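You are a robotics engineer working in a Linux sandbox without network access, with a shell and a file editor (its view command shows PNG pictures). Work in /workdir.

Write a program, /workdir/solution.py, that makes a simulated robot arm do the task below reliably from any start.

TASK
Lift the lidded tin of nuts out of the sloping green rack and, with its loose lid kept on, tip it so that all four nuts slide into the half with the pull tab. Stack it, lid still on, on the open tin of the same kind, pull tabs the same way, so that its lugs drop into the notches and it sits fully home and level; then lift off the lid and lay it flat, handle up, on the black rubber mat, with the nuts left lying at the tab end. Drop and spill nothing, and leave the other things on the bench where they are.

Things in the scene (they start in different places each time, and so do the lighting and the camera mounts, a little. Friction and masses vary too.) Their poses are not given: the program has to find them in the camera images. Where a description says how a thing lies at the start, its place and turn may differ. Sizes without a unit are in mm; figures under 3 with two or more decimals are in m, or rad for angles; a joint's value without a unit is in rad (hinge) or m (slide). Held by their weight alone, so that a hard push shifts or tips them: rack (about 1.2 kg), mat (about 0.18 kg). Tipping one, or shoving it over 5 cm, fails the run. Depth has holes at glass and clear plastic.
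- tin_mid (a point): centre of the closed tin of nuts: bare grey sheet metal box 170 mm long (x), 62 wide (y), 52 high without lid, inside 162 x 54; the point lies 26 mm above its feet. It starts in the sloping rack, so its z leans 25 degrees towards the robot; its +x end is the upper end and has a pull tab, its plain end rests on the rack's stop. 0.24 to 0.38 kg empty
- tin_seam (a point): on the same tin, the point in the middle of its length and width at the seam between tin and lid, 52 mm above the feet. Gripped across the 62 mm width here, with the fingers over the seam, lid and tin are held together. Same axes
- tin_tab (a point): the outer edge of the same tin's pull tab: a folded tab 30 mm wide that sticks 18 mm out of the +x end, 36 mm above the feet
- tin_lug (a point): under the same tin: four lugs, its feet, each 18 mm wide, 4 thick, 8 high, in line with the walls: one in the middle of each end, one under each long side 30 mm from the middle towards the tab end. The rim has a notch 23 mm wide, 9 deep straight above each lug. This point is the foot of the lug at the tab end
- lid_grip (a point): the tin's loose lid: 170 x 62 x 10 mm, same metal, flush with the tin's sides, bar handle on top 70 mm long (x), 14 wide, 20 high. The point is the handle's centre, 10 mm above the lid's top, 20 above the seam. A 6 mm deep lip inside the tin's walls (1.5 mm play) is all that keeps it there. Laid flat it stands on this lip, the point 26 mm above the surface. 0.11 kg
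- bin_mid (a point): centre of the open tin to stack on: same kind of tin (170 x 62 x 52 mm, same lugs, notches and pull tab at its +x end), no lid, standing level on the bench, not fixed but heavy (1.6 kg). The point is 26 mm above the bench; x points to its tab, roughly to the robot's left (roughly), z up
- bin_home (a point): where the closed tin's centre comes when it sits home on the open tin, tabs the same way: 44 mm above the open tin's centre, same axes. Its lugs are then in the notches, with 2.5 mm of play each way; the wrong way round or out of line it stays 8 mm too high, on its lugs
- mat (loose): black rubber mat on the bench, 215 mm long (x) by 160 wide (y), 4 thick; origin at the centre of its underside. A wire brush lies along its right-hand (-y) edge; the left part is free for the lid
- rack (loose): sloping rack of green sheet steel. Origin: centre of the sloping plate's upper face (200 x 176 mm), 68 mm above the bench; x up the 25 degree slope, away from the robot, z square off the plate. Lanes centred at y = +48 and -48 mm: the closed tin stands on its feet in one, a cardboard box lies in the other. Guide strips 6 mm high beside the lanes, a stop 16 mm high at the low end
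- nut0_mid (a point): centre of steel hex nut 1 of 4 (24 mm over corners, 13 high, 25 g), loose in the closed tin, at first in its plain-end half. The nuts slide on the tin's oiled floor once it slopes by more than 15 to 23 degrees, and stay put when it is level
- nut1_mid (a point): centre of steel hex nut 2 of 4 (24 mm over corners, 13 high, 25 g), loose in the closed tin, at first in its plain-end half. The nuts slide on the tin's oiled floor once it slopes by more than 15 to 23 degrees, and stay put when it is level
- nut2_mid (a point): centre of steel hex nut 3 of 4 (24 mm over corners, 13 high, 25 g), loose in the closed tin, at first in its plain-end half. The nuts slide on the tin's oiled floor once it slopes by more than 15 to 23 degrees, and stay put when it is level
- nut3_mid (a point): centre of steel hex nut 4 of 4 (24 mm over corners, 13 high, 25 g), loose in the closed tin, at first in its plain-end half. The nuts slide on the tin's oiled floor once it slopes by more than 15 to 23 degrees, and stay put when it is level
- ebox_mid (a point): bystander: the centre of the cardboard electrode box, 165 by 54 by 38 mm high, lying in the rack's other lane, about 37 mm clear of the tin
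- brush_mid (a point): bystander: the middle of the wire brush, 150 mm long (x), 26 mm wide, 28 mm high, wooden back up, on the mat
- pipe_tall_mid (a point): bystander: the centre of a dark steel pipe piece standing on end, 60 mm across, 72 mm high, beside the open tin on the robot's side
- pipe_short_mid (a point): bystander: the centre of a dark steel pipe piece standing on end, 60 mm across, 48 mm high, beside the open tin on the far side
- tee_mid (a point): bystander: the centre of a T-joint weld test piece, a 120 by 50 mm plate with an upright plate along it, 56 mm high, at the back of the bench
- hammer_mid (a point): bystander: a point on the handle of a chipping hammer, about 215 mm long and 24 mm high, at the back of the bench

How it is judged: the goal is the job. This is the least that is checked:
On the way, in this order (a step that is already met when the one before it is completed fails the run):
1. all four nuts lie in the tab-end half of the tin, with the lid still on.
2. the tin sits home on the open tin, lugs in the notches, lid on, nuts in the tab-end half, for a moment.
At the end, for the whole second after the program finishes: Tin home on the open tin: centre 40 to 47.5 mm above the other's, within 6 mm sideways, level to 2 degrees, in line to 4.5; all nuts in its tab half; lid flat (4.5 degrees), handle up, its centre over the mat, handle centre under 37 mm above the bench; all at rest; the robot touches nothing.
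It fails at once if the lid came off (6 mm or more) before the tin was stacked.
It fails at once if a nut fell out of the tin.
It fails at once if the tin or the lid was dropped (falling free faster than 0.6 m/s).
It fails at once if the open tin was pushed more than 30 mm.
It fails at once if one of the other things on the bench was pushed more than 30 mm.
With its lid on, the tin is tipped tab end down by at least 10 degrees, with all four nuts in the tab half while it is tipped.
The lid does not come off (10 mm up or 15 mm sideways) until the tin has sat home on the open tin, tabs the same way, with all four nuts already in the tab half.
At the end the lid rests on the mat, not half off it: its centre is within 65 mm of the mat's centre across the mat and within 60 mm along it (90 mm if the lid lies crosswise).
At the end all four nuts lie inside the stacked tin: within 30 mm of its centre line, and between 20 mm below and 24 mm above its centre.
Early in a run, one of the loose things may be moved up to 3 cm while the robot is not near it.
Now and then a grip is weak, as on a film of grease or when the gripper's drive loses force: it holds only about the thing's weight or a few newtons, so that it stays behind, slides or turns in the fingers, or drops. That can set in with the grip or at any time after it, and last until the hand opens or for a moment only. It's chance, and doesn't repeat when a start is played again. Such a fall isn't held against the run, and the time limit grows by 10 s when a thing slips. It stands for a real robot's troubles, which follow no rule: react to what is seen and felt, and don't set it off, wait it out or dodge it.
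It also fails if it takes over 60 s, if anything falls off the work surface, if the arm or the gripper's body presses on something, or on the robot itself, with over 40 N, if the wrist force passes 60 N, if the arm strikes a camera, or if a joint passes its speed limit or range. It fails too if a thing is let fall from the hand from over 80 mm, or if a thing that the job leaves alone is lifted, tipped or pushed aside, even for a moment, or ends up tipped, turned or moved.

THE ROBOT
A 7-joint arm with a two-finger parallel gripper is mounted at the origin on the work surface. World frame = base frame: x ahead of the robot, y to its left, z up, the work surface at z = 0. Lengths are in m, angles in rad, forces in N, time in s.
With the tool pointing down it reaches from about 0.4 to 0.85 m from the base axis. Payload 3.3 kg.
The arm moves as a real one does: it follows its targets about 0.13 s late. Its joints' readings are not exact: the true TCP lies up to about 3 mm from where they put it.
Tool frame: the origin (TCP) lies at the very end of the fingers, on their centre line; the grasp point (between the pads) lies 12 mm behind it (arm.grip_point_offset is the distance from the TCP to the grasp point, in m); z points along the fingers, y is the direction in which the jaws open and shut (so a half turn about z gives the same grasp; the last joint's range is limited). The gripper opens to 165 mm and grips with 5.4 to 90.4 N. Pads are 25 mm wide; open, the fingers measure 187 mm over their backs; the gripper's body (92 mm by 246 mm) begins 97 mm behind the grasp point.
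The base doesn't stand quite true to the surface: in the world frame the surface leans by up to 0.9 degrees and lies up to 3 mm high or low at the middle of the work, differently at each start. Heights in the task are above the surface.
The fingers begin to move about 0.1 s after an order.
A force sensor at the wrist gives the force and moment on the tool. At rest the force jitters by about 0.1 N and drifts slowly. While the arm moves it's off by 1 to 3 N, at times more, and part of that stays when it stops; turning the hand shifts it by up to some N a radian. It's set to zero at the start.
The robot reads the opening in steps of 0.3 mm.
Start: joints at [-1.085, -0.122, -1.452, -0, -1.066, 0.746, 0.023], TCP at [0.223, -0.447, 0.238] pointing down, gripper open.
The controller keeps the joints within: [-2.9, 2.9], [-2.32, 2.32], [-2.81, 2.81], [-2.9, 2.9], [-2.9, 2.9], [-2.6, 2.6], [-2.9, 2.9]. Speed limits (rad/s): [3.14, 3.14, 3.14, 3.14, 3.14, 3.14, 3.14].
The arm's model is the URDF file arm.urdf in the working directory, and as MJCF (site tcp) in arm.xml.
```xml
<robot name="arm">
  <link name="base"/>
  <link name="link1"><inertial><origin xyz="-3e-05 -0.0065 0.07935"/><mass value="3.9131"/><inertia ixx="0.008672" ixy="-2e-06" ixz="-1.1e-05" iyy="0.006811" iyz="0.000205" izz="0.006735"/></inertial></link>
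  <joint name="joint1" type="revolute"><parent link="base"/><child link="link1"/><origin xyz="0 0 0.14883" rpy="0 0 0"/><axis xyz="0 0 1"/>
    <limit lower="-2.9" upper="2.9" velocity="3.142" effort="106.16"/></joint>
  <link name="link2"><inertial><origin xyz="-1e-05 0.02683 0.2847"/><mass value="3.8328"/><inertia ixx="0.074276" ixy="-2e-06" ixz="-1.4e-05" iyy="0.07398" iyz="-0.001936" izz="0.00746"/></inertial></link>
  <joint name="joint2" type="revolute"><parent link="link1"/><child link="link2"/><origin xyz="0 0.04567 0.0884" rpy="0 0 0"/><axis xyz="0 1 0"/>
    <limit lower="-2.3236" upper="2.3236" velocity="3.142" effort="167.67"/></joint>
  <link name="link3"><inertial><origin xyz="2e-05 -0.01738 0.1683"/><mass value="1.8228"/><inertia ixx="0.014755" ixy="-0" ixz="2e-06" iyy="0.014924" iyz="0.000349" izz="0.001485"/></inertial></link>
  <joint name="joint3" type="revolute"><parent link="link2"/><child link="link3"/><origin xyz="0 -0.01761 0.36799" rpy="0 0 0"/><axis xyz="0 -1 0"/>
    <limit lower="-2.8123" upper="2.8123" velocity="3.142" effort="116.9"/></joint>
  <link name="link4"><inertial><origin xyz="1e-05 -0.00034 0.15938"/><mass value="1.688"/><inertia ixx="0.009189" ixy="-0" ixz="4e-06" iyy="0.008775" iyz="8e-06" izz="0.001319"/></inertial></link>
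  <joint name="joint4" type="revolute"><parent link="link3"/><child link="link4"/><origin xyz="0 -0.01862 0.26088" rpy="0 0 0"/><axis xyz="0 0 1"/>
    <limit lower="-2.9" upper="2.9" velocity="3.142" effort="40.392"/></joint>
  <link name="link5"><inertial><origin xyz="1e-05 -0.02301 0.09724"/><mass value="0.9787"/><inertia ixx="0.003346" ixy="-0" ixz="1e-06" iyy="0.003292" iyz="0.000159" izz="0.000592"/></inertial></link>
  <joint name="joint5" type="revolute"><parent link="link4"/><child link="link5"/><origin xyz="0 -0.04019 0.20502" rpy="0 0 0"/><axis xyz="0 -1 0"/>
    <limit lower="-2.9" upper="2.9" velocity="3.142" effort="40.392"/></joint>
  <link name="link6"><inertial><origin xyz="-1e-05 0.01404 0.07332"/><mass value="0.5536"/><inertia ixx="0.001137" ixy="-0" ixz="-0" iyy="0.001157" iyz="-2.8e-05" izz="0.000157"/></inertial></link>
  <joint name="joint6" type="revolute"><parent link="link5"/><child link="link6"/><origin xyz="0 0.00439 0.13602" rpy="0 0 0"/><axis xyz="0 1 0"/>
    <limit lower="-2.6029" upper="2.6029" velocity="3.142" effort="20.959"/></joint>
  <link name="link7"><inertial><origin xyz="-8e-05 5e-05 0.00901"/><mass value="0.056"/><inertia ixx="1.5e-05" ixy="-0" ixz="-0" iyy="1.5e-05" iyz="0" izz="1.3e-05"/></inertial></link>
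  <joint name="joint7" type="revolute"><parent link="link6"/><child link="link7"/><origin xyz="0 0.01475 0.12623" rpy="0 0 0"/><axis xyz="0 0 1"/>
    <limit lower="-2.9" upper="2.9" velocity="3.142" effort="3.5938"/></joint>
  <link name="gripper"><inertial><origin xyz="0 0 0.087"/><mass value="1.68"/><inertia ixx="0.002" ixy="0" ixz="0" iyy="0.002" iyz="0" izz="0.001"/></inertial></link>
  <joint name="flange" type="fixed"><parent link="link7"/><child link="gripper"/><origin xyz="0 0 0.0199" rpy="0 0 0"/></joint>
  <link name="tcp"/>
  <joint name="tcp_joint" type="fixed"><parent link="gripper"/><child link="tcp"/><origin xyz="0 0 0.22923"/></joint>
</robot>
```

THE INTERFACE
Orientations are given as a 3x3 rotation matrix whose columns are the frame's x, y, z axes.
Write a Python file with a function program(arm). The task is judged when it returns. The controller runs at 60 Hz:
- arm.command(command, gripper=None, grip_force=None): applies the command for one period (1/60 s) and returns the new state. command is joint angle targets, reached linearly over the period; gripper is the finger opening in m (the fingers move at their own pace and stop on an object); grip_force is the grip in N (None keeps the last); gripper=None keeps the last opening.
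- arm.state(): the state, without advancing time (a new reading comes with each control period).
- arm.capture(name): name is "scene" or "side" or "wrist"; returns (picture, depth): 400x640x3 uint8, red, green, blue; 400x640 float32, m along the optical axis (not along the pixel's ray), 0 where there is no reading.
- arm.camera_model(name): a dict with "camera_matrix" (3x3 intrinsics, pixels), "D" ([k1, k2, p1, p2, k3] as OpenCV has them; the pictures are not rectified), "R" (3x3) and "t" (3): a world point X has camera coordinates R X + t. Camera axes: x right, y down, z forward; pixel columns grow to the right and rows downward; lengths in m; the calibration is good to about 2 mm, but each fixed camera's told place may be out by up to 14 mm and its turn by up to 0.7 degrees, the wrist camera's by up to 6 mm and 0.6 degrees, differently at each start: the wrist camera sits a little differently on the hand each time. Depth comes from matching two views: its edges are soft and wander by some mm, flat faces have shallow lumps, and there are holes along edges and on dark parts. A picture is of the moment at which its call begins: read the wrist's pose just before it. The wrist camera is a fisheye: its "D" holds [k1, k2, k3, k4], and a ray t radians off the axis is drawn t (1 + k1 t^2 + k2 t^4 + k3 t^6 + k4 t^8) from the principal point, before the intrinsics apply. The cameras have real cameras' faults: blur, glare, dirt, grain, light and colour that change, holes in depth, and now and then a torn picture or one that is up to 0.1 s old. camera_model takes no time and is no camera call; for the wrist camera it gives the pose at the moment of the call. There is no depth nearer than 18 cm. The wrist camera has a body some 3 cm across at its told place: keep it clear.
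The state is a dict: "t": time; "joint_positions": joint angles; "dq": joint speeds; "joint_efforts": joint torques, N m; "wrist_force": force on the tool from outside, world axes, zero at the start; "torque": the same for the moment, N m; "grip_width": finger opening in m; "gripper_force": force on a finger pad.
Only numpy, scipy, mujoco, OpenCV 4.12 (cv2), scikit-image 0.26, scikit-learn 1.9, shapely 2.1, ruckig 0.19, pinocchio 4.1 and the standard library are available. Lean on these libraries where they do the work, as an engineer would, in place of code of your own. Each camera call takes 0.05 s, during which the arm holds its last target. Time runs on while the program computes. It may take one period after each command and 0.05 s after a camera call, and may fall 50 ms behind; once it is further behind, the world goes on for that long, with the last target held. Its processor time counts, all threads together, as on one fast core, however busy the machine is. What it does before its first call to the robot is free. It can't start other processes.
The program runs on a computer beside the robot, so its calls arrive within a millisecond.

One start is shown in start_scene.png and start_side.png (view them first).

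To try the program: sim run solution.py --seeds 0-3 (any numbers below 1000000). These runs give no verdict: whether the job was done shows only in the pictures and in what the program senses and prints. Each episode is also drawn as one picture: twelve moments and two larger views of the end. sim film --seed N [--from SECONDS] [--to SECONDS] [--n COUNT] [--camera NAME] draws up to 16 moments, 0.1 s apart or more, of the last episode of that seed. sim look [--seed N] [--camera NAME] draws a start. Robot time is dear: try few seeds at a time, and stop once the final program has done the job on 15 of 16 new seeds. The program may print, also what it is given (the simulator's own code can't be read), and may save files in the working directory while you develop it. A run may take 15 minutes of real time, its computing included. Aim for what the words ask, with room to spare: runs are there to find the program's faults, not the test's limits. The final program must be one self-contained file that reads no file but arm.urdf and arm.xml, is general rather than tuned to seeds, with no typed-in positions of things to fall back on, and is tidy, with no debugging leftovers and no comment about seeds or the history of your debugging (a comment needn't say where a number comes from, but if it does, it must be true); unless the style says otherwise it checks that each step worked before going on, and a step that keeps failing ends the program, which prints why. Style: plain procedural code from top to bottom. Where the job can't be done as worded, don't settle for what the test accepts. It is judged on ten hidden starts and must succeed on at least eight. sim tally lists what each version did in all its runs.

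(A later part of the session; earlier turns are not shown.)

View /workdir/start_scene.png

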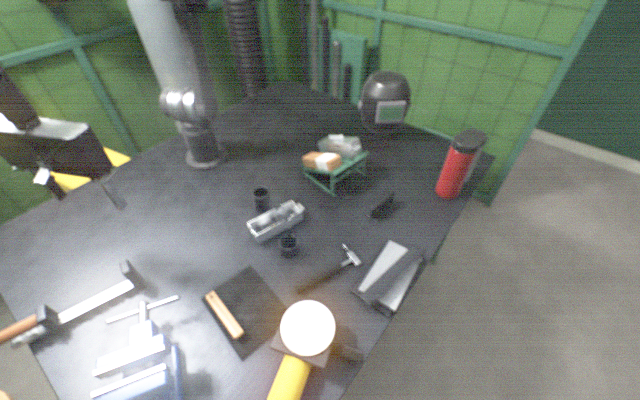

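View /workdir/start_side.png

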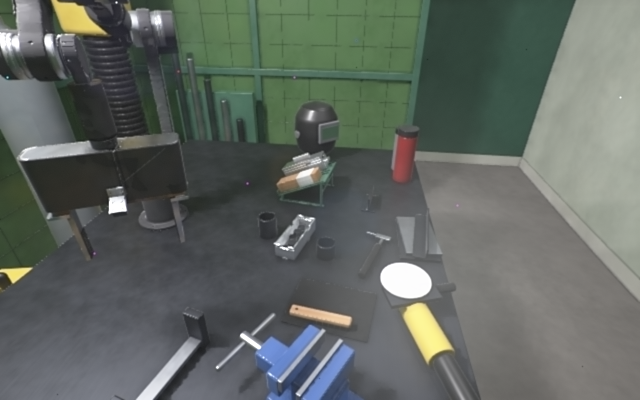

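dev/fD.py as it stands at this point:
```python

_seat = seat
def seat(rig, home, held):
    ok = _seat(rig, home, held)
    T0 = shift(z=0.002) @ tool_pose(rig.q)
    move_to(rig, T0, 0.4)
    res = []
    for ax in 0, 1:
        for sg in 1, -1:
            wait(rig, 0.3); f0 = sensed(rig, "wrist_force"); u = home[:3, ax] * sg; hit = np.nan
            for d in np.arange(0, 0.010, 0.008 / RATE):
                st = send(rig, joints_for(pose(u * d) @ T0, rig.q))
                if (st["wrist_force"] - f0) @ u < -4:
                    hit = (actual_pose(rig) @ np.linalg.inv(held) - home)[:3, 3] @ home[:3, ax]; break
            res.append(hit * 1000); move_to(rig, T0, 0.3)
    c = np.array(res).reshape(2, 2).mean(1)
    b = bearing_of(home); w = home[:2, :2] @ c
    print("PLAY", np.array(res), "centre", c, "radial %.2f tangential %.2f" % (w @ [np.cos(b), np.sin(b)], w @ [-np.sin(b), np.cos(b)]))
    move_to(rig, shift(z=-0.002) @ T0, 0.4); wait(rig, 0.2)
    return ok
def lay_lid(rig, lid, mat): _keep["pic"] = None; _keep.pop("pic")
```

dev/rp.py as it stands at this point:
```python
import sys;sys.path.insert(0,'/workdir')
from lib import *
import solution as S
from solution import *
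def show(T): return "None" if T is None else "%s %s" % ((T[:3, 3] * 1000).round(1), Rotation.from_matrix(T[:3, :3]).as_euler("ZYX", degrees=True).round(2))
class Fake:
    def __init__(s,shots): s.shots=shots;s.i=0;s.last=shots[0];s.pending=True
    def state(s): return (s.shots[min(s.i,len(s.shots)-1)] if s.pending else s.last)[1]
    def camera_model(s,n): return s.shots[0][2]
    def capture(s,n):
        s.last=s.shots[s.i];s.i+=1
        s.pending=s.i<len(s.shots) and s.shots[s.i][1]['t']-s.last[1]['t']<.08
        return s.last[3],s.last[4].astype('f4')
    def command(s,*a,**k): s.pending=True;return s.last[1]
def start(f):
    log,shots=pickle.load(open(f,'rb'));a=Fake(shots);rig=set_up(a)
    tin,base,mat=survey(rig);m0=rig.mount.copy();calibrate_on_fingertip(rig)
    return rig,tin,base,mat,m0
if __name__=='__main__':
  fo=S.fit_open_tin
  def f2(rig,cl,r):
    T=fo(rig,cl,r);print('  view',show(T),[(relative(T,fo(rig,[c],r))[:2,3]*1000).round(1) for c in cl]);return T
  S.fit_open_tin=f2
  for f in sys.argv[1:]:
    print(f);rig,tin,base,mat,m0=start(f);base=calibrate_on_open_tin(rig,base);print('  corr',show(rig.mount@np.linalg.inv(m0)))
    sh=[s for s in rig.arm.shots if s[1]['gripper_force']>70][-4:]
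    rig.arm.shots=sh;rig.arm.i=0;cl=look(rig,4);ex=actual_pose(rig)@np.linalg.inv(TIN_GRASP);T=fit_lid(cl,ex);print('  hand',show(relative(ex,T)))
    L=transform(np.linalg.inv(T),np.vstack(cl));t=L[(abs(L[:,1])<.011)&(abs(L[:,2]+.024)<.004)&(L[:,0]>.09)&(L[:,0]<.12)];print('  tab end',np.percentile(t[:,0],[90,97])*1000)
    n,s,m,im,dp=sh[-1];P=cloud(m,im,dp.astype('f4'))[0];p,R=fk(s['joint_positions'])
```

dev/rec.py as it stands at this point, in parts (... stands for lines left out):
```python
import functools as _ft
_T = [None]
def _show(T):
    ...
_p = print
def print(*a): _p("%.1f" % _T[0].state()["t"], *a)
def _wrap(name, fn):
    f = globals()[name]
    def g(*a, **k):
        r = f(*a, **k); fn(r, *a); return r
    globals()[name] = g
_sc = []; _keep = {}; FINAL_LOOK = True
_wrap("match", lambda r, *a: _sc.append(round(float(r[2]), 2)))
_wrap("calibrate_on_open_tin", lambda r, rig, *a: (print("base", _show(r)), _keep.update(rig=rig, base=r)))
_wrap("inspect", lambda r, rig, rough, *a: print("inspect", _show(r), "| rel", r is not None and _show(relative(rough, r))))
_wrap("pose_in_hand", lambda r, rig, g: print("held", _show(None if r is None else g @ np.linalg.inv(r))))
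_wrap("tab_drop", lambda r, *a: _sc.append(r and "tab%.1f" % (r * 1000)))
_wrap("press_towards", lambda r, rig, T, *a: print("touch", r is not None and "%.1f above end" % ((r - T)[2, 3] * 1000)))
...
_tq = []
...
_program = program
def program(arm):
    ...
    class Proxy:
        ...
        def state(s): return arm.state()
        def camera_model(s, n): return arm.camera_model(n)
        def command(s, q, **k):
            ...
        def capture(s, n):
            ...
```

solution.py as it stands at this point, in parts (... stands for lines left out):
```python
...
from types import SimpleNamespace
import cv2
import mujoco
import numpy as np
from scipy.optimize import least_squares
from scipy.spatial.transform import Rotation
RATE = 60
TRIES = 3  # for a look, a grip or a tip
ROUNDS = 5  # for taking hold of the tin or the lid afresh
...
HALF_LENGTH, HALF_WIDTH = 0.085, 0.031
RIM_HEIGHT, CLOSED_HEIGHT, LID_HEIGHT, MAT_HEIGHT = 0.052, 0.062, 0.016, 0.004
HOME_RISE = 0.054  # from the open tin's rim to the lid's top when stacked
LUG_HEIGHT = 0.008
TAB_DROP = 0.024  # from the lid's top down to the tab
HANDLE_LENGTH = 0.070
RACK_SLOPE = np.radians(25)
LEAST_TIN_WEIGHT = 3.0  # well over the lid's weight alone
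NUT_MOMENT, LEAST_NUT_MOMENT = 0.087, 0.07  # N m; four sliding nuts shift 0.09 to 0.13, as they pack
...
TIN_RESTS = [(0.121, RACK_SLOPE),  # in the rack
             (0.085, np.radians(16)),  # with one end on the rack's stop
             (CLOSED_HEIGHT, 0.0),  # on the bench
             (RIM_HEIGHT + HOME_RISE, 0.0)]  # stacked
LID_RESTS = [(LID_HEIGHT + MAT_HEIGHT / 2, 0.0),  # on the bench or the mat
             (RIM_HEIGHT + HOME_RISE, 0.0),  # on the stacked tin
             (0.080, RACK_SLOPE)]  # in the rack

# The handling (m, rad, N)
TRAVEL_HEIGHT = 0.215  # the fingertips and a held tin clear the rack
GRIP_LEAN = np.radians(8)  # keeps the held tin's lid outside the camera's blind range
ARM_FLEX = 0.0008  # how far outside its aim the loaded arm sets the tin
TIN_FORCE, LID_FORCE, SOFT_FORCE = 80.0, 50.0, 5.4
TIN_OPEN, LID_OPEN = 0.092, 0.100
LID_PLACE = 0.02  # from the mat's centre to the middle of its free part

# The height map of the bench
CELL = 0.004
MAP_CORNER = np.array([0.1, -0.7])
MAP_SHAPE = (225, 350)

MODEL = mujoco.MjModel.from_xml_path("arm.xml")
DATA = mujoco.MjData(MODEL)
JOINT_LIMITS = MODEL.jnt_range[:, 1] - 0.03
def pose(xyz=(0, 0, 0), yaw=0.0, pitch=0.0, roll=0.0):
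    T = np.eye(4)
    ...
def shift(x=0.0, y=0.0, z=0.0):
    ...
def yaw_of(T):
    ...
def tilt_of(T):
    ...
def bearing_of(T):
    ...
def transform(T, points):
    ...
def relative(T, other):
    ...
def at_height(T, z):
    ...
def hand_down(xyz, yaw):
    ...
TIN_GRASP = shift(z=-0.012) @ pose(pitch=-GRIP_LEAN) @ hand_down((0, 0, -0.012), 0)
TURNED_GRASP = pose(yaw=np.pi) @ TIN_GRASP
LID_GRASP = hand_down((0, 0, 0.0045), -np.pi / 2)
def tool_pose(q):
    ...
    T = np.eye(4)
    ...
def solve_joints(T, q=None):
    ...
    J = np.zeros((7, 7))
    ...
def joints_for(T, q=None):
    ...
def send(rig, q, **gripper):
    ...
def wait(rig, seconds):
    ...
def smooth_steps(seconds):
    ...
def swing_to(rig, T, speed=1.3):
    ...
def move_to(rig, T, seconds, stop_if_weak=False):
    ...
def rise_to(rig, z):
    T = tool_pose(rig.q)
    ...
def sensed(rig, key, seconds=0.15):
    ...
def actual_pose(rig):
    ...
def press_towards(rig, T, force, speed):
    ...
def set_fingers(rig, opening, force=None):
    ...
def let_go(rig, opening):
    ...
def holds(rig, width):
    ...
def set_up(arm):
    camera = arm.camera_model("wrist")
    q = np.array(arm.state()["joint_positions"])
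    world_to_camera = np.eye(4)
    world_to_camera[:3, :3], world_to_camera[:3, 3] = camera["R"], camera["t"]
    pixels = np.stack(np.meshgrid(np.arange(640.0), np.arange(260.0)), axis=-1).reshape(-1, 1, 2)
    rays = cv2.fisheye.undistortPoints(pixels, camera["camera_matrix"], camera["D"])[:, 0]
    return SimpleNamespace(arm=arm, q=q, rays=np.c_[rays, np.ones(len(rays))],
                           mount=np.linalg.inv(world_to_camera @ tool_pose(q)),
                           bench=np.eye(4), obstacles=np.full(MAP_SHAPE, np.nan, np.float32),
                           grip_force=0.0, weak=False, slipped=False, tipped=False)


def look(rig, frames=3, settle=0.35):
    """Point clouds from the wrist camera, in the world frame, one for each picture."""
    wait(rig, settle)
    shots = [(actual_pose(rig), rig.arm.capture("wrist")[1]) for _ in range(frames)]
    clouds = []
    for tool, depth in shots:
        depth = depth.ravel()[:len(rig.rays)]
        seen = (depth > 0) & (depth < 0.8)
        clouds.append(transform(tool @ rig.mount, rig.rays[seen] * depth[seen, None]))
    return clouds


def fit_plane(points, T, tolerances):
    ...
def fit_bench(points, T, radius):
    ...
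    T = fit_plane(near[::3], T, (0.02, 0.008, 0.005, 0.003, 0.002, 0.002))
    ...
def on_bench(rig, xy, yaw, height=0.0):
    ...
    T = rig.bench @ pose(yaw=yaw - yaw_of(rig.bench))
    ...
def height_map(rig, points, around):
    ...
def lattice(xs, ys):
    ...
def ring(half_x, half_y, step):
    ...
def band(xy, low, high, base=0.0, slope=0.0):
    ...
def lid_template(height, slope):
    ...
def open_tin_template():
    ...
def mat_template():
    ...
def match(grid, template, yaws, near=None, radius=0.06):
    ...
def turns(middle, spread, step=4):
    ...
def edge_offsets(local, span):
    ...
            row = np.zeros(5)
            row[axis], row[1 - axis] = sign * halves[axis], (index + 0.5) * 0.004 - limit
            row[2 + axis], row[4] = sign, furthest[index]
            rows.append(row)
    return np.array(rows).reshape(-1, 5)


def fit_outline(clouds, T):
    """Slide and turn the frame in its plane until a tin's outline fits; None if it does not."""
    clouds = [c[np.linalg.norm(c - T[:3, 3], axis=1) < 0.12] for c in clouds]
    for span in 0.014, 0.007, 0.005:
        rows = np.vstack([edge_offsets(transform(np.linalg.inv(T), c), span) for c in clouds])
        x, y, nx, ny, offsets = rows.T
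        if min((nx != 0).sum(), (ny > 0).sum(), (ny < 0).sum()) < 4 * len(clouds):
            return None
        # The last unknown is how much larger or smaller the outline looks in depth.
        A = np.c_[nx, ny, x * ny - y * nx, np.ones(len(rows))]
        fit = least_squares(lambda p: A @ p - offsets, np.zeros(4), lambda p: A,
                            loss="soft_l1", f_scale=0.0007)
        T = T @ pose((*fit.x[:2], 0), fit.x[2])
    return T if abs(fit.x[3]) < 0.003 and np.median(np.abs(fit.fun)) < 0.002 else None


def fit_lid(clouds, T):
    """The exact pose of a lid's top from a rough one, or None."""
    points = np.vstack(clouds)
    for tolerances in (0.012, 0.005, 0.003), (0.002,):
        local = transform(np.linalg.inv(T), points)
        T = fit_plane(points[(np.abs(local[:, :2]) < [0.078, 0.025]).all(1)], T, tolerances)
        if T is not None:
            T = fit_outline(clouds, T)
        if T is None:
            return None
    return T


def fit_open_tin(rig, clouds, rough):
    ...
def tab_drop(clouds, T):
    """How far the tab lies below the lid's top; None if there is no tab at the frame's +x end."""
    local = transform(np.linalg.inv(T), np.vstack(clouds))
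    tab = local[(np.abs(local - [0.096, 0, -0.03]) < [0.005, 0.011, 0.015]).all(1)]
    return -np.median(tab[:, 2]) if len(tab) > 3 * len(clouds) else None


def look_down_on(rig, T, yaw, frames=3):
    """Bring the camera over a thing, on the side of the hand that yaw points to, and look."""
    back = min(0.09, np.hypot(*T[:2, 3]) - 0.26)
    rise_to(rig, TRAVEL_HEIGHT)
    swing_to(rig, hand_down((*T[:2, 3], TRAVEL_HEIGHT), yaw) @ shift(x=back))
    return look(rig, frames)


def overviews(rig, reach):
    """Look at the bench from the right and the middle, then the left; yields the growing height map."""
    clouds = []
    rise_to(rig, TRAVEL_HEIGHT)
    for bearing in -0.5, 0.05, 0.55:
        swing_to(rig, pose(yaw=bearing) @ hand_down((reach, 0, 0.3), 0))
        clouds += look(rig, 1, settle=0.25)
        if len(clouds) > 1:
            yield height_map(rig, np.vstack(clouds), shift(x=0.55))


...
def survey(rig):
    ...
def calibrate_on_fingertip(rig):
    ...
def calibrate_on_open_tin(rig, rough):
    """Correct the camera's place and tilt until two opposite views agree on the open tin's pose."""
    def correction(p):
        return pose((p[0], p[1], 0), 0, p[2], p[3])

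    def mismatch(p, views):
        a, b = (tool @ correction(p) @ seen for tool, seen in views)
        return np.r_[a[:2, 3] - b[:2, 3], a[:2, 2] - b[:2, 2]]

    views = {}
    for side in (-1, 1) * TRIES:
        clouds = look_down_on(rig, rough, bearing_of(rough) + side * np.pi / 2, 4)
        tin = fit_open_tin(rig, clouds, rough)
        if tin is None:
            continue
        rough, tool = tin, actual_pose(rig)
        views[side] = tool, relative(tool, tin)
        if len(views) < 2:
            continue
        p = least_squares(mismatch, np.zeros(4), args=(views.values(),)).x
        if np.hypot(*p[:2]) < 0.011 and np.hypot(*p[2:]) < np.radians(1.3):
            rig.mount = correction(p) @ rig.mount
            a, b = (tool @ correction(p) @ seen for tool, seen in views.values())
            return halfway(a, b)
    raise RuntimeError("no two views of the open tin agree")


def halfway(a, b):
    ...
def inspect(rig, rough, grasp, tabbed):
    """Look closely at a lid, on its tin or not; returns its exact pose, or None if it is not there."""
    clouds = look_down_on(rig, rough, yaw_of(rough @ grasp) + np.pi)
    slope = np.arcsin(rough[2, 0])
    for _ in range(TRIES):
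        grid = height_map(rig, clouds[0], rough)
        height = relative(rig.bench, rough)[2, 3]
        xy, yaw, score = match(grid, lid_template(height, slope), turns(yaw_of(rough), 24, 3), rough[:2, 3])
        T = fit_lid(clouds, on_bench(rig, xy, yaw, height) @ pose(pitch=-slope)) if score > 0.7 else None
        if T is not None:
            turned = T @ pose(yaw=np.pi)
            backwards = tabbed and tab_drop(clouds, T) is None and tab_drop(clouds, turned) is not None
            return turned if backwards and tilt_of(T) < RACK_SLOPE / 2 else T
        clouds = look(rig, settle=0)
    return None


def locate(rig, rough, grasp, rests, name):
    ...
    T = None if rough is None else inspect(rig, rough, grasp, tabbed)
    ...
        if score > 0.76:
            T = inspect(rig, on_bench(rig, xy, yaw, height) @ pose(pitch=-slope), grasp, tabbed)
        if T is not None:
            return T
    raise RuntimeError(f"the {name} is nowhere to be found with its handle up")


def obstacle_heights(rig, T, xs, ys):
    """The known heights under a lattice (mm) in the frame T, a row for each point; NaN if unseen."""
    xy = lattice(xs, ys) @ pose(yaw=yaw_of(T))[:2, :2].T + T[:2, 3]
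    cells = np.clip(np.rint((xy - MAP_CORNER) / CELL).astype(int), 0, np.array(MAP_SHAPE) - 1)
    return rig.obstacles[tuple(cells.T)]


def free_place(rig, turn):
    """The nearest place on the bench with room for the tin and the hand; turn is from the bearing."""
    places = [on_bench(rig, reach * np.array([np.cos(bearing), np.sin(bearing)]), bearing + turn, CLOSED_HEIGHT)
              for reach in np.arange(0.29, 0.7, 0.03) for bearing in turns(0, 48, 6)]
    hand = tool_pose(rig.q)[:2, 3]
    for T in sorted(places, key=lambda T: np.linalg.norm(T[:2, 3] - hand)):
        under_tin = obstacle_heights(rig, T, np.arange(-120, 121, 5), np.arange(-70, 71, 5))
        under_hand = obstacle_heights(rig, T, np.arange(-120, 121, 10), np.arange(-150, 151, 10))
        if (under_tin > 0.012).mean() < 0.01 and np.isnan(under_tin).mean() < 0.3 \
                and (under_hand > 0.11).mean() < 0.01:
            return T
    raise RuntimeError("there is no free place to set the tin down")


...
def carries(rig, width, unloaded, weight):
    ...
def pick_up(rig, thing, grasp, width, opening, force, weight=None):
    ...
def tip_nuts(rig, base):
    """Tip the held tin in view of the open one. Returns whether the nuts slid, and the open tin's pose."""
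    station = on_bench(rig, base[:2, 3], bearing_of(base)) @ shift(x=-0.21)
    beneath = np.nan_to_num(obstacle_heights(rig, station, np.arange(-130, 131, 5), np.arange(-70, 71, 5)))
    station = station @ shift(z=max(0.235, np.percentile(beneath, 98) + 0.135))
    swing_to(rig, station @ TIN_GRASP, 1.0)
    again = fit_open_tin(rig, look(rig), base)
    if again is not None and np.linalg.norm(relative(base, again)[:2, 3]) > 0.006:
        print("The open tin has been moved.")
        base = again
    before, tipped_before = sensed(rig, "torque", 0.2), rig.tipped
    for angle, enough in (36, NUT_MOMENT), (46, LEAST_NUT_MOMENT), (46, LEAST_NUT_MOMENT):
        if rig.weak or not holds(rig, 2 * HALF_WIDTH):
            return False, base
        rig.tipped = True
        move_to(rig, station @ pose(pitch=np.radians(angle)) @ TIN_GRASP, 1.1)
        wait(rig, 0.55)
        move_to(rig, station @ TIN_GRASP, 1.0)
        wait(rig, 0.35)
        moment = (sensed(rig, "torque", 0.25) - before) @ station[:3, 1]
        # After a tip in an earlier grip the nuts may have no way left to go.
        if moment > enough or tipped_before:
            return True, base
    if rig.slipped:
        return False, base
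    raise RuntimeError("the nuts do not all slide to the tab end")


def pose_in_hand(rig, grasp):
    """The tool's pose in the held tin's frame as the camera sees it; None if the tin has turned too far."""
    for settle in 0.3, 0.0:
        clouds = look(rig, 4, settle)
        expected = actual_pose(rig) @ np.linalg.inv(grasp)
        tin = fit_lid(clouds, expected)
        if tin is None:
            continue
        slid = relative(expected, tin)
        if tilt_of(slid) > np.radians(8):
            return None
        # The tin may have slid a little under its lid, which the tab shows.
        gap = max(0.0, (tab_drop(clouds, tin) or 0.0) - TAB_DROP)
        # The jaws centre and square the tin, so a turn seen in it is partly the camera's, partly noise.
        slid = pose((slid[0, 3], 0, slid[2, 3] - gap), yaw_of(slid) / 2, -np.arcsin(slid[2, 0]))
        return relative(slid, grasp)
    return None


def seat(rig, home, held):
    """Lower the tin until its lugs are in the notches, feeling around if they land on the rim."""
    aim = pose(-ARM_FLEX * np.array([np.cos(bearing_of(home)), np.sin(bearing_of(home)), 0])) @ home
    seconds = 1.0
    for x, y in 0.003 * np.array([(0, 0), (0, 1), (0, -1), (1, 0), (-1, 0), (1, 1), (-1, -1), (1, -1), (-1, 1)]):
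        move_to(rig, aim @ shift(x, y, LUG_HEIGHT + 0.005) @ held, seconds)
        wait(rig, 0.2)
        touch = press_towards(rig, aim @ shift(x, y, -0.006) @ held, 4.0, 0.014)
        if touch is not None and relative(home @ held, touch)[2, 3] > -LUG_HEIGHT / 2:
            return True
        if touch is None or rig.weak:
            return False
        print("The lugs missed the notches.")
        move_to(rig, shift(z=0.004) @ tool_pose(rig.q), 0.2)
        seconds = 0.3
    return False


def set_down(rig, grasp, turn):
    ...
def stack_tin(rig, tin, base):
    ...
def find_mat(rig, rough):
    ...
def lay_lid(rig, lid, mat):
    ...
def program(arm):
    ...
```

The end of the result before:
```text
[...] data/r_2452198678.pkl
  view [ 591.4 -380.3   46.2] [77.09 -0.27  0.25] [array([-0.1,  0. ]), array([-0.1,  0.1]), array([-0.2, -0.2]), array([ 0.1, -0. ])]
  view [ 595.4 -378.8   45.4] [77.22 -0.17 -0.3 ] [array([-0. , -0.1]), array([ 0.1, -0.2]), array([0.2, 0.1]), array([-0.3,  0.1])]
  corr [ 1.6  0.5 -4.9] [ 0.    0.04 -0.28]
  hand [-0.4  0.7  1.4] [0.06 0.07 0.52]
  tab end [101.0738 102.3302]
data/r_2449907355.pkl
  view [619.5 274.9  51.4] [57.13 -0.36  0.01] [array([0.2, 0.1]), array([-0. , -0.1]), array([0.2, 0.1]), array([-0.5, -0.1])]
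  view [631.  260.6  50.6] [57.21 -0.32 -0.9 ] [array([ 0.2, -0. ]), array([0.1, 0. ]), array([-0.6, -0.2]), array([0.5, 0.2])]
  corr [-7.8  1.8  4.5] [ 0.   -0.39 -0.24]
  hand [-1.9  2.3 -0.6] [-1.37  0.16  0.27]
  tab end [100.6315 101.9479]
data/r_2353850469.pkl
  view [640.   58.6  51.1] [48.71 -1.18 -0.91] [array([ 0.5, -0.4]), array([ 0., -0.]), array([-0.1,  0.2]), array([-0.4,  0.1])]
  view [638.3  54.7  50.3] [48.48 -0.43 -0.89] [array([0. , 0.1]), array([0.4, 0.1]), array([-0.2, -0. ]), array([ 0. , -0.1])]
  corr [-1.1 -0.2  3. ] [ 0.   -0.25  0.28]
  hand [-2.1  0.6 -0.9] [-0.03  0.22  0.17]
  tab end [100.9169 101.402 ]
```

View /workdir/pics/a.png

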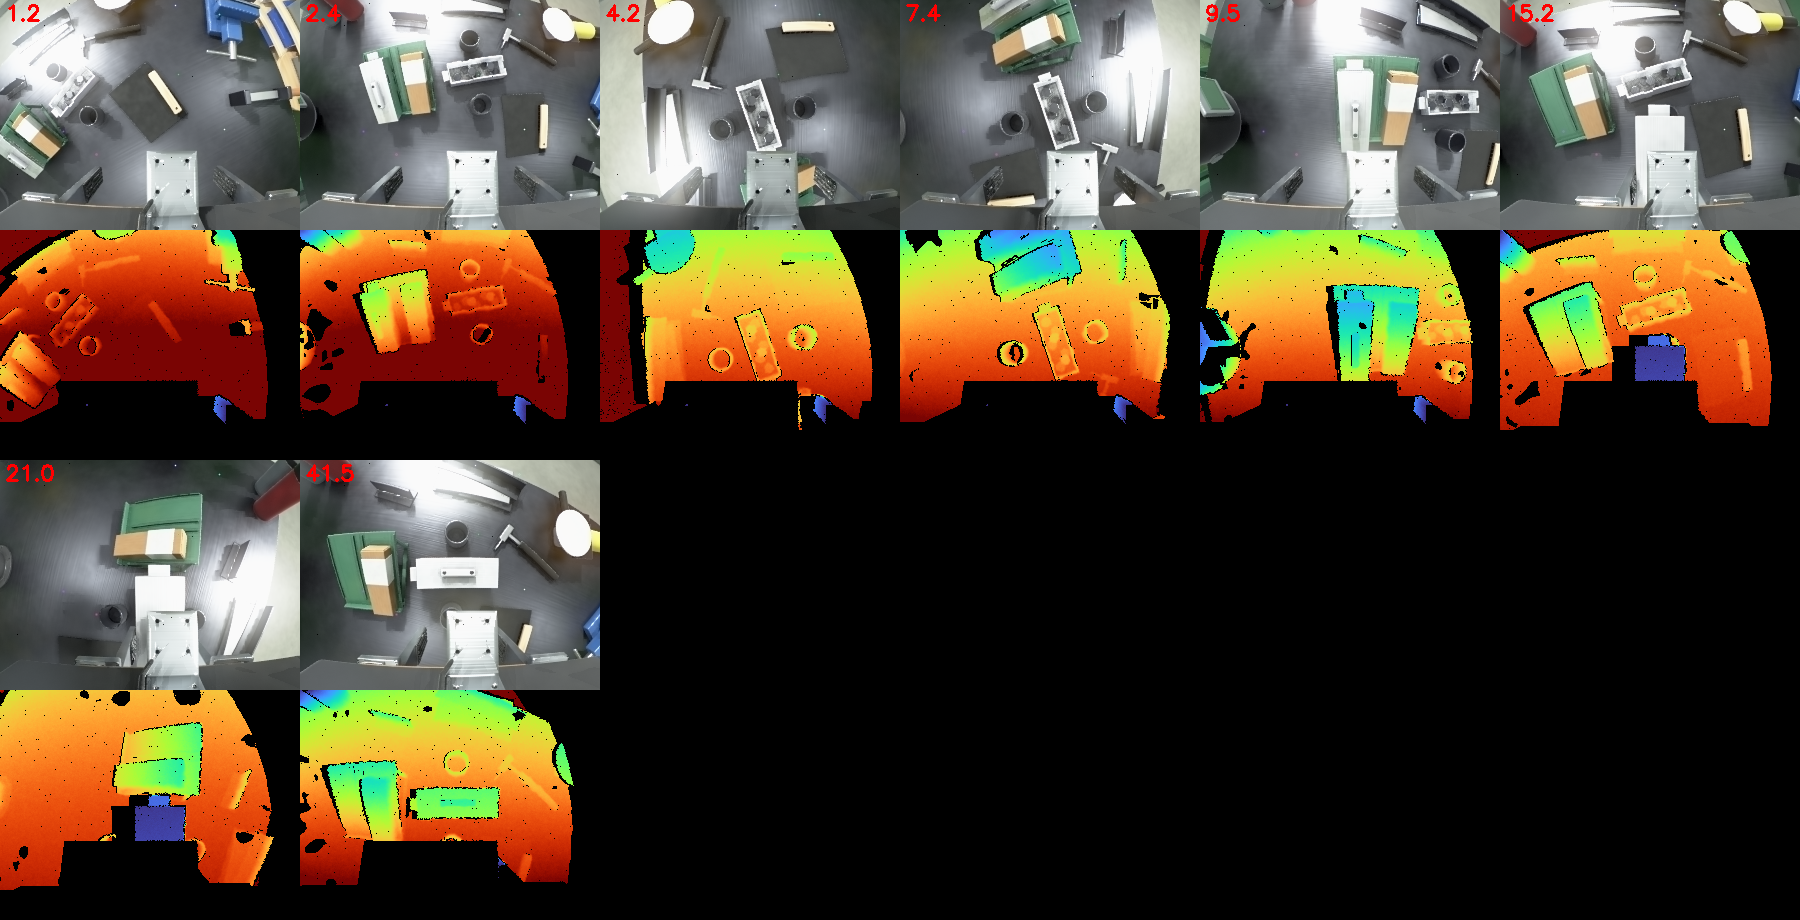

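```bash
cd /workdir; python3 - <<'E'
s=open('solution.py').read()
def rep(a,b,n=1):
    global s
    assert s.count(a)==n,(a,s.count(a))
    s=s.replace(a,b)
rep('''    clouds = []
    for tool, depth in shots:
''','''    # The hand hides the lower part of the picture, from a row that differs with the camera's seat.
    open_rows = np.flatnonzero((shots[0][1][:DEPTH_ROWS, 300:340] > 0).mean(1) > 0.3)
    rig.horizon = rig.rays[640 * open_rows.max(initial=0) + 320, 1]
    clouds = []
    for tool, depth in shots:
''')
rep("np.arange(260.0)","np.arange(DEPTH_ROWS)")
rep("# The height map of the bench\n","DEPTH_ROWS = 260  # the rest of the wrist picture shows the gripper\n\n# The height map of the bench\n")
rep("grip_force=0.0, weak","horizon=0.0, grip_force=0.0, weak")
rep("def fit_outline(clouds, T):","def fit_outline(rig, clouds, T):")
rep('''    for span in 0.014, 0.007, 0.005:
        rows = np.vstack([edge_offsets(transform(np.linalg.inv(T), c), span) for c in clouds])
''','''    camera = actual_pose(rig) @ rig.mount
    for span in 0.014, 0.007, 0.005:
        rows = np.vstack([edge_offsets(transform(np.linalg.inv(T), c), span) for c in clouds])
        # Where the hand cuts the view off, the points end without there being an edge.
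        ends = rows[:, :2] + rows[:, 2:4] * rows[:, 4:]
        ends = transform(relative(camera, T), np.c_[ends, np.zeros(len(ends))])
        rows = rows[ends[:, 1] / ends[:, 2] < rig.horizon - 0.025]
''')
rep("fit_outline(clouds,","fit_outline(rig, clouds,",2)
rep("def fit_lid(clouds, T)","def fit_lid(rig, clouds, T)")
rep("fit_lid(clouds,","fit_lid(rig, clouds,",2)
ob=s[s.index("def obstacle_heights"):s.index("def free_place")]
rep(ob,"")
rep(s[s.index("def look_down_on"):s.index("def overviews")],'''def obstacle_heights(rig, T, half_x, half_y):
    """The known heights under a rectangle (mm) round the frame T; NaN where unseen."""
    xy = lattice(np.arange(-half_x, half_x, 4), np.arange(-half_y, half_y, 4))
    xy = xy @ pose(yaw=yaw_of(T))[:2, :2].T + T[:2, 3]
    cells = np.clip(np.rint((xy - MAP_CORNER) / CELL).astype(int), 0, np.array(MAP_SHAPE) - 1)
    return rig.obstacles[tuple(cells.T)]


def highest_under(rig, T, half_x, half_y):
    """The top of what stands under a rectangle (mm), stray points aside."""
    return np.percentile(np.nan_to_num(obstacle_heights(rig, T, half_x, half_y)), 98.5)


def look_down_on(rig, T, yaw, frames=3):
    """Bring the camera over a thing, on the side of the hand that yaw points to, and look."""
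    view = hand_down(T[:3, 3], yaw) @ shift(x=min(0.11, np.hypot(*T[:2, 3]) - 0.25))
    rise_to(rig, TRAVEL_HEIGHT)
    swing_to(rig, at_height(view, max(TRAVEL_HEIGHT, highest_under(rig, view, 50, 80) + 0.04)))
    return look(rig, frames)


''')
rep("obstacle_heights(rig, T, np.arange(-120, 121, 5), np.arange(-70, 71, 5))","obstacle_heights(rig, T, 120, 70)")
rep("obstacle_heights(rig, T, np.arange(-120, 121, 10), np.arange(-150, 151, 10))","obstacle_heights(rig, T, 120, 150)")
rep('''    beneath = np.nan_to_num(obstacle_heights(rig, station, np.arange(-130, 131, 5), np.arange(-70, 71, 5)))
    station = station @ shift(z=max(0.235, np.percentile(beneath, 98) + 0.135))
''','''    station = station @ shift(z=max(0.235, highest_under(rig, station, 130, 70) + 0.135))
''')
rep('''        # The jaws centre and square the tin, so a turn seen in it is partly the camera's, partly noise.
        slid = pose((slid[0, 3], 0, slid[2, 3] - gap), yaw_of(slid) / 2, -np.arcsin(slid[2, 0]))''','''        # The jaws centre and square the tin: it can only slide and turn in their plane.
        slid = pose((slid[0, 3], 0, slid[2, 3] - gap), 0, -np.arcsin(slid[2, 0]))''')
rep('''    views = {}
    for side''','''    views = {}
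    send(rig, rig.q, gripper=TIN_OPEN)
    for side''')
open('solution.py','w').write(s)
E
sed -i 's/fit_lid(cl,ex)/fit_lid(rig,cl,ex)/' dev/rp.py; python3 dev/rp.py $(head -3 /tmp/l)
python3 - <<'E'
s=open('/workdir/dev/fD.py').read()
s=s.replace("hit = np.nan","hit = np.nan; n = 0").replace('if (st["wrist_force"] - f0) @ u < -4:','n = n + 1 if (st["wrist_force"] - f0) @ u < -2 else 0\n                if n > 1:').replace("0.010, 0.008 / RATE","0.007, 0.005 / RATE")
open('/workdir/dev/fD.py','w').write(s)
E
cat solution.py dev/fD.py dev/rec.py | sed 's/FINAL_LOOK = True/FINAL_LOOK = False/' > dev/runD.py; sim run dev/runD.py --seeds 119-124 | grep -E "^seed.*ran|PLAY|held|inspect|base|pad|miss|tip|Stop|Error"
```

```text
data/r_2559071977.pkl
  view [608.  -35.8  50. ] [104.92   0.14  -0.1 ] [array([ 0., -0.]), array([-0.3, -0.3]), array([-0.4,  0.1]), array([0.3, 0.3])]
  view [614.1 -28.8  49.2] [104.94  -0.01  -0.21] [array([0.6, 0. ]), array([0.2, 0. ]), array([ 0. , -0.2]), array([-0.7,  0. ])]
  corr [3.5 2.8 1.5] [ 0.    0.09 -0.03]
  hand [-4.9  1.3  1.2] [-1.25  0.04  0.74]
  tab end [101.8157 102.8617]
data/r_2461253183.pkl
  view [ 607.9 -226.9   47.8] [135.78  -0.05  -0.62] [array([-0.3, -0.2]), array([0.5, 0. ]), array([-0.7,  0.1]), array([0.3, 0.1])]
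  view [ 604.5 -229.9   47. ] [135.89   0.49  -0.03] [array([-0.3, -0.2]), array([ 0.1, -0.2]), array([-0.2,  0.3]), array([ 0.3, -0. ])]
  corr [-0.9 -1.5 -1.4] [-0.   -0.38 -0.13]
  hand [-1.   1.5  1.1] [-1.02  0.13  0.95]
  tab end [101.2547 102.7684]
data/r_2452739713.pkl
  view [ 624.9 -279.9   50.1] [59.33  1.07 -0.22] [array([0.7, 0.2]), array([0.1, 0.1]), array([-0.5, -0.2]), array([ 0. , -0.1])]
  view [ 620.3 -276.1   49.4] [59.4   0.57 -0.05] [array([0.1, 0.1]), array([-0.6, -0.1]), array([ 1. , -0.2]), array([0.2, 0. ])]
  corr [ 0.  -2.7 -1.7] [0.   0.26 0.06]
  hand [-2.3  1.6  1.4] [-0.89  0.22  0.9 ]
  tab end [101.2308 101.6802]
seed 119: ran (35.48 s, 0.42 s of it while the program computed)
    7.8 base [625.3 267.7  52.2] [57.4 -0.3 -0.4]
    9.7 inspect [ 427.4 -178.3  116.1] [ 15.1 -25.1   0.3] | rel [  7.5  -1.5 -10.9] [-0.9 -0.1 -0.1]
    19.1 tip True [0.095] 
    20.6 held [-1.5  0.  -0.9] [0.  0.1 0. ]
    30.3 PLAY [ 1.685 -3.647  4.1   -0.601] centre [-0.981  1.749] radial -1.79 tangential 0.89
    34.1 inspect [626.2 266.7 106.4] [57.1 -0.4 -0.3] | rel [-0.1 -1.7  0.3] [-0.3 -0.1  0.1]
    34.1 pad 11.84:80 31.00:0
seed 120: ran (36.66 s, 0.34 s of it while the program computed)
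    7.8 base [ 622.8 -277.6   48.9] [59.3  0.8 -0.1]
    10.2 inspect [493.3 281.1 114.5] [ -6.3 -25.   -0.5] | rel [-1.9 -3.1  1.8] [-2.3  0.1 -0.9]
    19.7 tip True [0.095] 
    21.8 held [-1.8  0.   1. ] [0.  0.2 0. ]
    31.5 PLAY [ 2.206 -2.999  3.439 -1.613] centre [-0.397  0.913] radial -0.95 tangential -0.29
    35.3 inspect [ 623.4 -278.9  103.9] [58.8  0.9 -0.2] | rel [-1.5 -1.3  1. ] [-0.5  0.1 -0.1]
    35.3 pad 12.29:80 32.26:0
seed 121: ran (35.25 s, 0.33 s of it while the program computed)
    7.8 base [611.  -32.5  49.3] [105.1   0.1  -0.2]
    9.9 inspect [518.8 226.2 119.3] [  8.3 -25.4   0.1] | rel [-8.5  3.5  2.6] [ 0.2 -0.2  0.3]
    19.1 tip True [0.096] 
    21.6 held [-3.5  0.   1.4] [0.  0.3 0. ]
    30.2 PLAY [-0.082 -0.101  3.145 -2.574] centre [-0.091  0.286] radial -0.24 tangential -0.18
    33.9 inspect [611.3 -31.7 104.2] [105.    0.2  -0.2] | rel [ 0.6 -0.6  0.9] [-0.1  0.1 -0.1]
    33.9 pad 12.03:80 30.92:0
seed 122: ran (35.84 s, 0.28 s of it while the program computed)
    7.8 base [526.1 268.3  47.9] [62.3  0.1 -0.6]
    10.1 inspect [593.2  80.4 117. ] [-11.  -25.7  -0.5] | rel [-0.4  4.5 -0.7] [ 4.3 -0.3  2. ]
    19.2 tip True [0.101] 
    20.7 held [-0.9  0.   0.6] [0.  0.3 0. ]
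    30.6 PLAY [ 1.737 -3.461  3.027 -2.399] centre [-0.862  0.314] radial -0.89 tangential -0.24
    34.5 inspect [526.6 266.9 102.6] [61.6  0.1 -0.7] | rel [-1.2 -1.7  0.7] [-0.7 -0.  -0. ]
    34.5 pad 12.17:80 31.35:0
seed 123: ran (36.11 s, 0.23 s of it while the program computed)
    7.7 base [ 501.  -246.9   50.8] [53.   0.1  0.2]
    9.7 inspect [538.3 234.4 122.7] [ 16.4 -25.2   0. ] | rel [ 0.8 -2.2 -2.1] [-3.2 -0.1 -1.6]
    19.1 tip True [0.103] 
    21.2 held [-2.   0.   0.6] [0. 0. 0.]
    30.9 PLAY [ 1.157 -3.549  3.921 -1.68 ] centre [-1.196  1.121] radial -1.32 tangential -0.97
    34.7 inspect [ 501.9 -247.8  106.2] [52.5  0.2 -0.1] | rel [-0.3 -1.1  1.4] [-0.4  0.1 -0.3]
    34.7 pad 11.82:80 31.67:0
seed 124: ran (36.33 s, 0.23 s of it while the program computed)
    7.7 base [639.1 277.5  49.7] [105.5  -0.2   0.4]
    9.6 inspect [ 402.6 -231.1  117.6] [ 21.6 -24.4  -0.5] | rel [ 5.8 -1.8 -2.8] [-2.1  0.5 -1.7]
    19.2 tip True [0.1] 
    21.3 held [-0.7  0.  -0.3] [0.  0.4 0. ]
    31.2 PLAY [ 2.817 -2.517  3.283 -2.027] centre [0.15  0.628] radial -0.60 tangential 0.24
    35.0 inspect [641.2 275.9 104.4] [105.3  -0.3   0.5] | rel [-2.  -1.2  0.7] [-0.1 -0.1  0.1]
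    35.0 pad 11.75:80 31.93:0
```

```bash
cd /workdir; cat > dev/rp2.py <<'E'
from rp import *
import os
for f in sys.argv[1:]:
  try:
    rig,tin,base,mat,m0=start(f);base=calibrate_on_open_tin(rig,base);c=rig.mount@np.linalg.inv(m0)
    al=rig.arm.shots
    rig.arm.shots=al[:5];A=[]
    for i in range(5):
        rig.arm.i=i;rig.arm.pending=True;T=actual_pose(rig);A.append(transform(np.linalg.inv(T),look(rig,1)[0]))
    P=np.vstack(A);F=P[(np.abs(P-[0,-.0826,-.018])<[.025,.014,.012]).all(1)];y=np.median(F[:,1]);pad=F[abs(F[:,1]-y)<.002];side=F[(F[:,1]<y-.003)&(F[:,1]>y-.008)]
    sh=[s for s in al if s[1]['gripper_force']>70][-4:]
    rig.arm.shots=sh;rig.arm.i=0;rig.arm.pending=True;cl=look(rig,4);ex=actual_pose(rig)@np.linalg.inv(TIN_GRASP);T=fit_lid(rig,cl,ex)
    e=edge_offsets(transform(np.linalg.inv(T),np.vstack(cl)),.005)
    print(f[-8:],(base[:2,3]*1000).round(),'corr',(c[:3,3]*1000).round(1),'%.2f'%np.degrees(-c[2,0]),'finger x',(np.percentile(pad[:,0],[3,97])*1000).round(1),'side %.1f y %.1f'%(np.median(side[:,0])*1000,y*1000),'held',(relative(ex,T)[:3,3]*1000).round(1),'depth %.1f'%(np.median(sh[0][4][165:180,315:335].astype('f4'))*1000),'grow %.1f'%(np.median(e[e[:,3]!=0,4])*1000),'hor %.3f'%rig.horizon)
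  except Exception as ex: print(f,repr(ex))
E
python3 dev/rp2.py $(ls -t data/r_*.pkl | head -22)
```

```text
7422.pkl [639. 278.] corr [-4.4 -0.5 -2.1] 0.41 finger x [-13.7   8.2] side -13.7 y -84.1 held [-0.6  0.1 -0.2] depth 194.8 grow -0.6 hor 0.025
7279.pkl [ 501. -247.] corr [-1.3 -1.   1.5] 0.12 finger x [-10.9   9.6] side -11.7 y -83.9 held [-2.1  0.7  1. ] depth 189.5 grow -0.8 hor 0.006
7078.pkl [526. 268.] corr [-2.8  1.  -1.3] 0.03 finger x [-11.2   9.5] side -12.1 y -82.5 held [-1.   1.1  0.7] depth 192.9 grow -1.0 hor -0.001
6760.pkl [ 623. -278.] corr [ 0.7 -2.4 -1.3] 0.26 finger x [-11.5  10.2] side -11.6 y -82.6 held [-1.9  2.3  1.3] depth 191.7 grow -1.3 hor -0.027
3744.pkl [625. 268.] corr [-7.3  2.5  3.7] -0.45 finger x [-11.6  10. ] side -12.2 y -81.8 held [-1.5  3.  -0.7] depth 190.4 grow -0.8 hor 0.058
5120.pkl [611. -33.] corr [2.8 3.2 1.7] 0.07 finger x [-12.3  10.4] side -12.8 y -84.0 held [-2.8  1.1  1.6] depth 188.5 grow -0.4 hor -0.047
1977.pkl [611. -32.] corr [3.5 2.8 1.5] 0.09 finger x [-11.6  11.1] side -12.2 y -84.4 held [-4.9  1.3  1.2] depth 188.7 grow -0.5 hor -0.047
3183.pkl [ 606. -228.] corr [-0.9 -1.5 -1.4] -0.38 finger x [-11.7  10.5] side -12.2 y -82.5 held [-1.   1.5  1.1] depth 192.6 grow -1.0 hor -0.034
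9713.pkl [ 623. -278.] corr [ 0.  -2.7 -1.7] 0.26 finger x [-12.2  10. ] side -12.3 y -82.9 held [-2.3  1.6  1.4] depth 192.1 grow -1.2 hor -0.027
8678.pkl [ 593. -380.] corr [ 2.   0.3 -4.9] 0.04 finger x [-10.8  10.8] side -11.4 y -83.5 held [-1.   1.5  1.3] depth 195.2 grow -0.7 hor -0.054
7355.pkl [625. 268.] corr [-7.8  1.8  4.5] -0.39 finger x [-12.    9.6] side -12.4 y -82.4 held [-1.9  2.6 -0.6] depth 189.8 grow -0.4 hor 0.058
0469.pkl [639.  57.] corr [-1.1 -0.2  3. ] -0.25 finger x [-12.8   9.5] side -13.3 y -83.2 held [-2.1  0.9 -0.9] depth 190.4 grow -1.2 hor -0.008
6639.pkl [639.  57.] corr [-0.9 -0.1  3.1] -0.25 finger x [-12.6   9.8] side -13.0 y -83.0 held [-2.2  1.5 -1.1] depth 190.6 grow -1.3 hor -0.008
4164.pkl [ 555. -231.] corr [-4.8  1.   1.2] -0.17 finger x [-13.1   9. ] side -13.6 y -83.5 held [-1.   0.2 -0.4] depth 191.4 grow -0.5 hor 0.025
7646.pkl [643. 204.] corr [-3.9  0.   2.1] 0.15 finger x [-11.3  10.4] side -11.9 y -83.7 held [-1.3  1.3 -0. ] depth 190.4 grow -1.3 hor 0.038
1278.pkl [ 570. -365.] corr [ 4.  -2.5  1.9] 0.33 finger x [-11.8   9.5] side -12.7 y -81.6 held [-0.4  3.1 -0.2] depth 189.4 grow -0.9 hor -0.067
6924.pkl [483.  87.] corr [ 1.6 -0.7 -4.4] 0.40 finger x [-12.2   9.7] side -12.8 y -83.0 held [-0.2  1.3 -1.3] depth 197.1 grow -1.1 hor -0.054
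7522.pkl [578. 361.] corr [-2.9 -0.2 -2.9] 0.16 finger x [-12.6   9.3] side -13.1 y -83.3 held [-1.5  0.8  0.6] depth 194.4 grow -0.5 hor -0.001
7049.pkl [623.  34.] corr [4.1 1.1 1.5] 0.09 finger x [-11.7   9.5] side -12.4 y -83.2 held [-2.9  1.6  0.5] depth 188.9 grow -0.8 hor -0.073
data/r_1675842460.pkl UnpicklingError('pickle data was truncated')
6270.pkl [457. 213.] corr [0.3 6.  2.4] 0.16 finger x [-12.7   8.9] side -13.2 y -82.5 held [-1.8  1.9  0.4] depth 188.6 grow -0.9 hor -0.027
0206.pkl [617.  24.] corr [0.1 2.7 2.2] 0.03 finger x [-12.8   9.2] side -13.5 y -83.6 held [-2.8  1.   1.1] depth 188.5 grow -0.9 hor -0.021
```

```bash
cd /workdir; python3 - <<'E'
s=open('solution.py').read()
def rep(a,b,n=1):
    global s
    assert s.count(a)==n,(a,s.count(a))
    s=s.replace(a,b)
rep("ARM_FLEX = 0.0008  # how far outside its aim the loaded arm sets the tin","LANDS_OUTWARD, LANDS_TABWARD = 0.0009, 0.0006  # by how much the tin lands off its aim, on average")
rep('''    aim = pose(-ARM_FLEX * np.array([np.cos(bearing_of(home)), np.sin(bearing_of(home)), 0])) @ home
''','''    outward = pose(yaw=bearing_of(home))[:3, 0]
    aim = pose(-LANDS_OUTWARD * outward) @ home @ shift(x=-LANDS_TABWARD)
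''')
rep("[(0, 0), (0, 1), (0, -1), (1, 0), (-1, 0), (1, 1), (-1, -1), (1, -1), (-1, 1)]","[(0, 0), (-1, 0), (1, 0), (0, 1), (0, -1), (-1, 1), (-1, -1), (1, 1), (1, -1)]")
open('solution.py','w').write(s)
E
cat > dev/clr.py <<'E'
from rp import *
from scipy.spatial import cKDTree
def box(L,lo,hi): 
    d=np.maximum(np.maximum(np.array(lo)-L,L-np.array(hi)),0);return np.linalg.norm(d,axis=1)
for f in sys.argv[1:]:
  try:
    log,shots=pickle.load(open(f,'rb'));rig,tin,base,mat,m0=start(f);base=calibrate_on_open_tin(rig,base)
  except Exception as e: print(f,repr(e));continue
  rig.arm.shots=shots;A=[]
  for i in [0,1]+[k for k in range(5,14,4)]:
    rig.arm.i=i;rig.arm.pending=True;T=actual_pose(rig);c=look(rig,1)[0];L=transform(np.linalg.inv(T),c);A.append(c[(c[:,2]>.015)&(np.linalg.norm(L,axis=1)>.12)&(np.hypot(c[:,0],c[:,1])>.2)])
  P=np.vstack(A);P=P[np.unique(np.rint(P/.004),axis=0,return_index=True)[1]];P=P[cKDTree(P).query(P,12)[0][:,-1]<.011]
  own=(abs(transform(np.linalg.inv(tin),P)[:,:3]-[0,0,-.01])<[.125,.045,.06]).all(1)|(abs(transform(np.linalg.inv(base),P)[:,:2])<[.115,.042]).all(1)
  Q=P[~own];best={}
  for q,k,s in log[::6]:
    T=tool_pose(s['joint_positions']);N=Q[np.linalg.norm(Q-T[:3,3],axis=1)<.33]
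    if len(N)<5: continue
    L=transform(np.linalg.inv(T),N);w=s['grip_width']/2
    d={'body':box(L,[-.046,-.123,-.23],[.046,.123,-.109]),'cam':box(L,[-.1,-.025,-.23],[-.046,.025,-.1]),'fing':box(np.c_[L[:,0],abs(L[:,1]),L[:,2]],[-.0125,w,-.11],[.0125,w+.011,0])}
    if abs(w-.031)<.001 and np.linalg.norm(T[:2,3]-tin[:2,3])>.04: d['tin']=box(transform(TIN_GRASP,L),[-.085,-.031,-.062],[.103,.031,0])
    for n,v in d.items():
        m=np.partition(v,3)[3]
        if m<best.get(n,(9,))[0]: best[n]=(m,s['t'])
  print(f[-8:],' '.join('%s %d@%.1f'%(n,v[0]*1000,v[1]) for n,v in sorted(best.items())))
E
python3 dev/clr.py $(ls -t data/r_*.pkl | head -22)
```

```text
7422.pkl body 96@31.0 cam 114@11.8 fing 12@11.5 tin 31@31.2
7279.pkl body 100@12.2 cam 114@11.8 fing 9@11.5 tin 33@29.3
7078.pkl body 96@12.1 cam 113@12.1 fing 13@11.6 tin 26@29.0
6760.pkl body 99@12.2 cam 113@12.6 fing 8@12.1 tin 40@30.0
3744.pkl body 98@11.8 cam 111@12.0 fing 7@11.5 tin 24@29.1
5120.pkl body 101@12.1 cam 86@24.1 fing 12@11.6 tin 22@23.3
1977.pkl body 101@11.7 cam 86@30.0 fing 12@11.3 tin 15@27.3
3183.pkl body 89@12.1 cam 113@13.1 fing 5@12.7 tin 32@32.6
9713.pkl body 100@11.9 cam 112@12.4 fing 8@11.8 tin 33@30.2
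8678.pkl body 82@28.4 cam 116@11.3 fing 13@11.2 tin 27@30.4
7355.pkl body 98@11.7 cam 111@11.7 fing 8@11.3 tin 16@31.2
0469.pkl body 97@11.9 cam 110@11.5 fing 7@11.3 tin 25@31.3
6639.pkl body 64@43.0 cam 86@50.1 fing 6@11.0 tin 29@29.8
4164.pkl body 56@47.5 cam 89@49.4 fing 9@11.6 tin 43@36.3
7646.pkl body 78@35.2 cam 85@46.0 fing 9@11.5 tin 20@34.6
1278.pkl body 85@30.4 cam 88@36.8 fing 6@12.3 tin 31@23.1
6924.pkl body 82@11.7 cam 91@35.3 fing 8@11.0 tin 40@23.8
7522.pkl body 45@28.3 cam 72@23.3 fing 13@11.1 tin 35@22.7
7049.pkl body 94@33.5 cam 85@11.9 fing 6@11.1 tin 34@22.1
data/r_1675842460.pkl UnpicklingError('pickle data was truncated')
6270.pkl body 74@34.1 cam 58@34.0 fing 8@11.2 tin 35@22.9
0206.pkl body 0@12.6 cam 52@34.8 fing 13@11.9 tin 38@23.1
```

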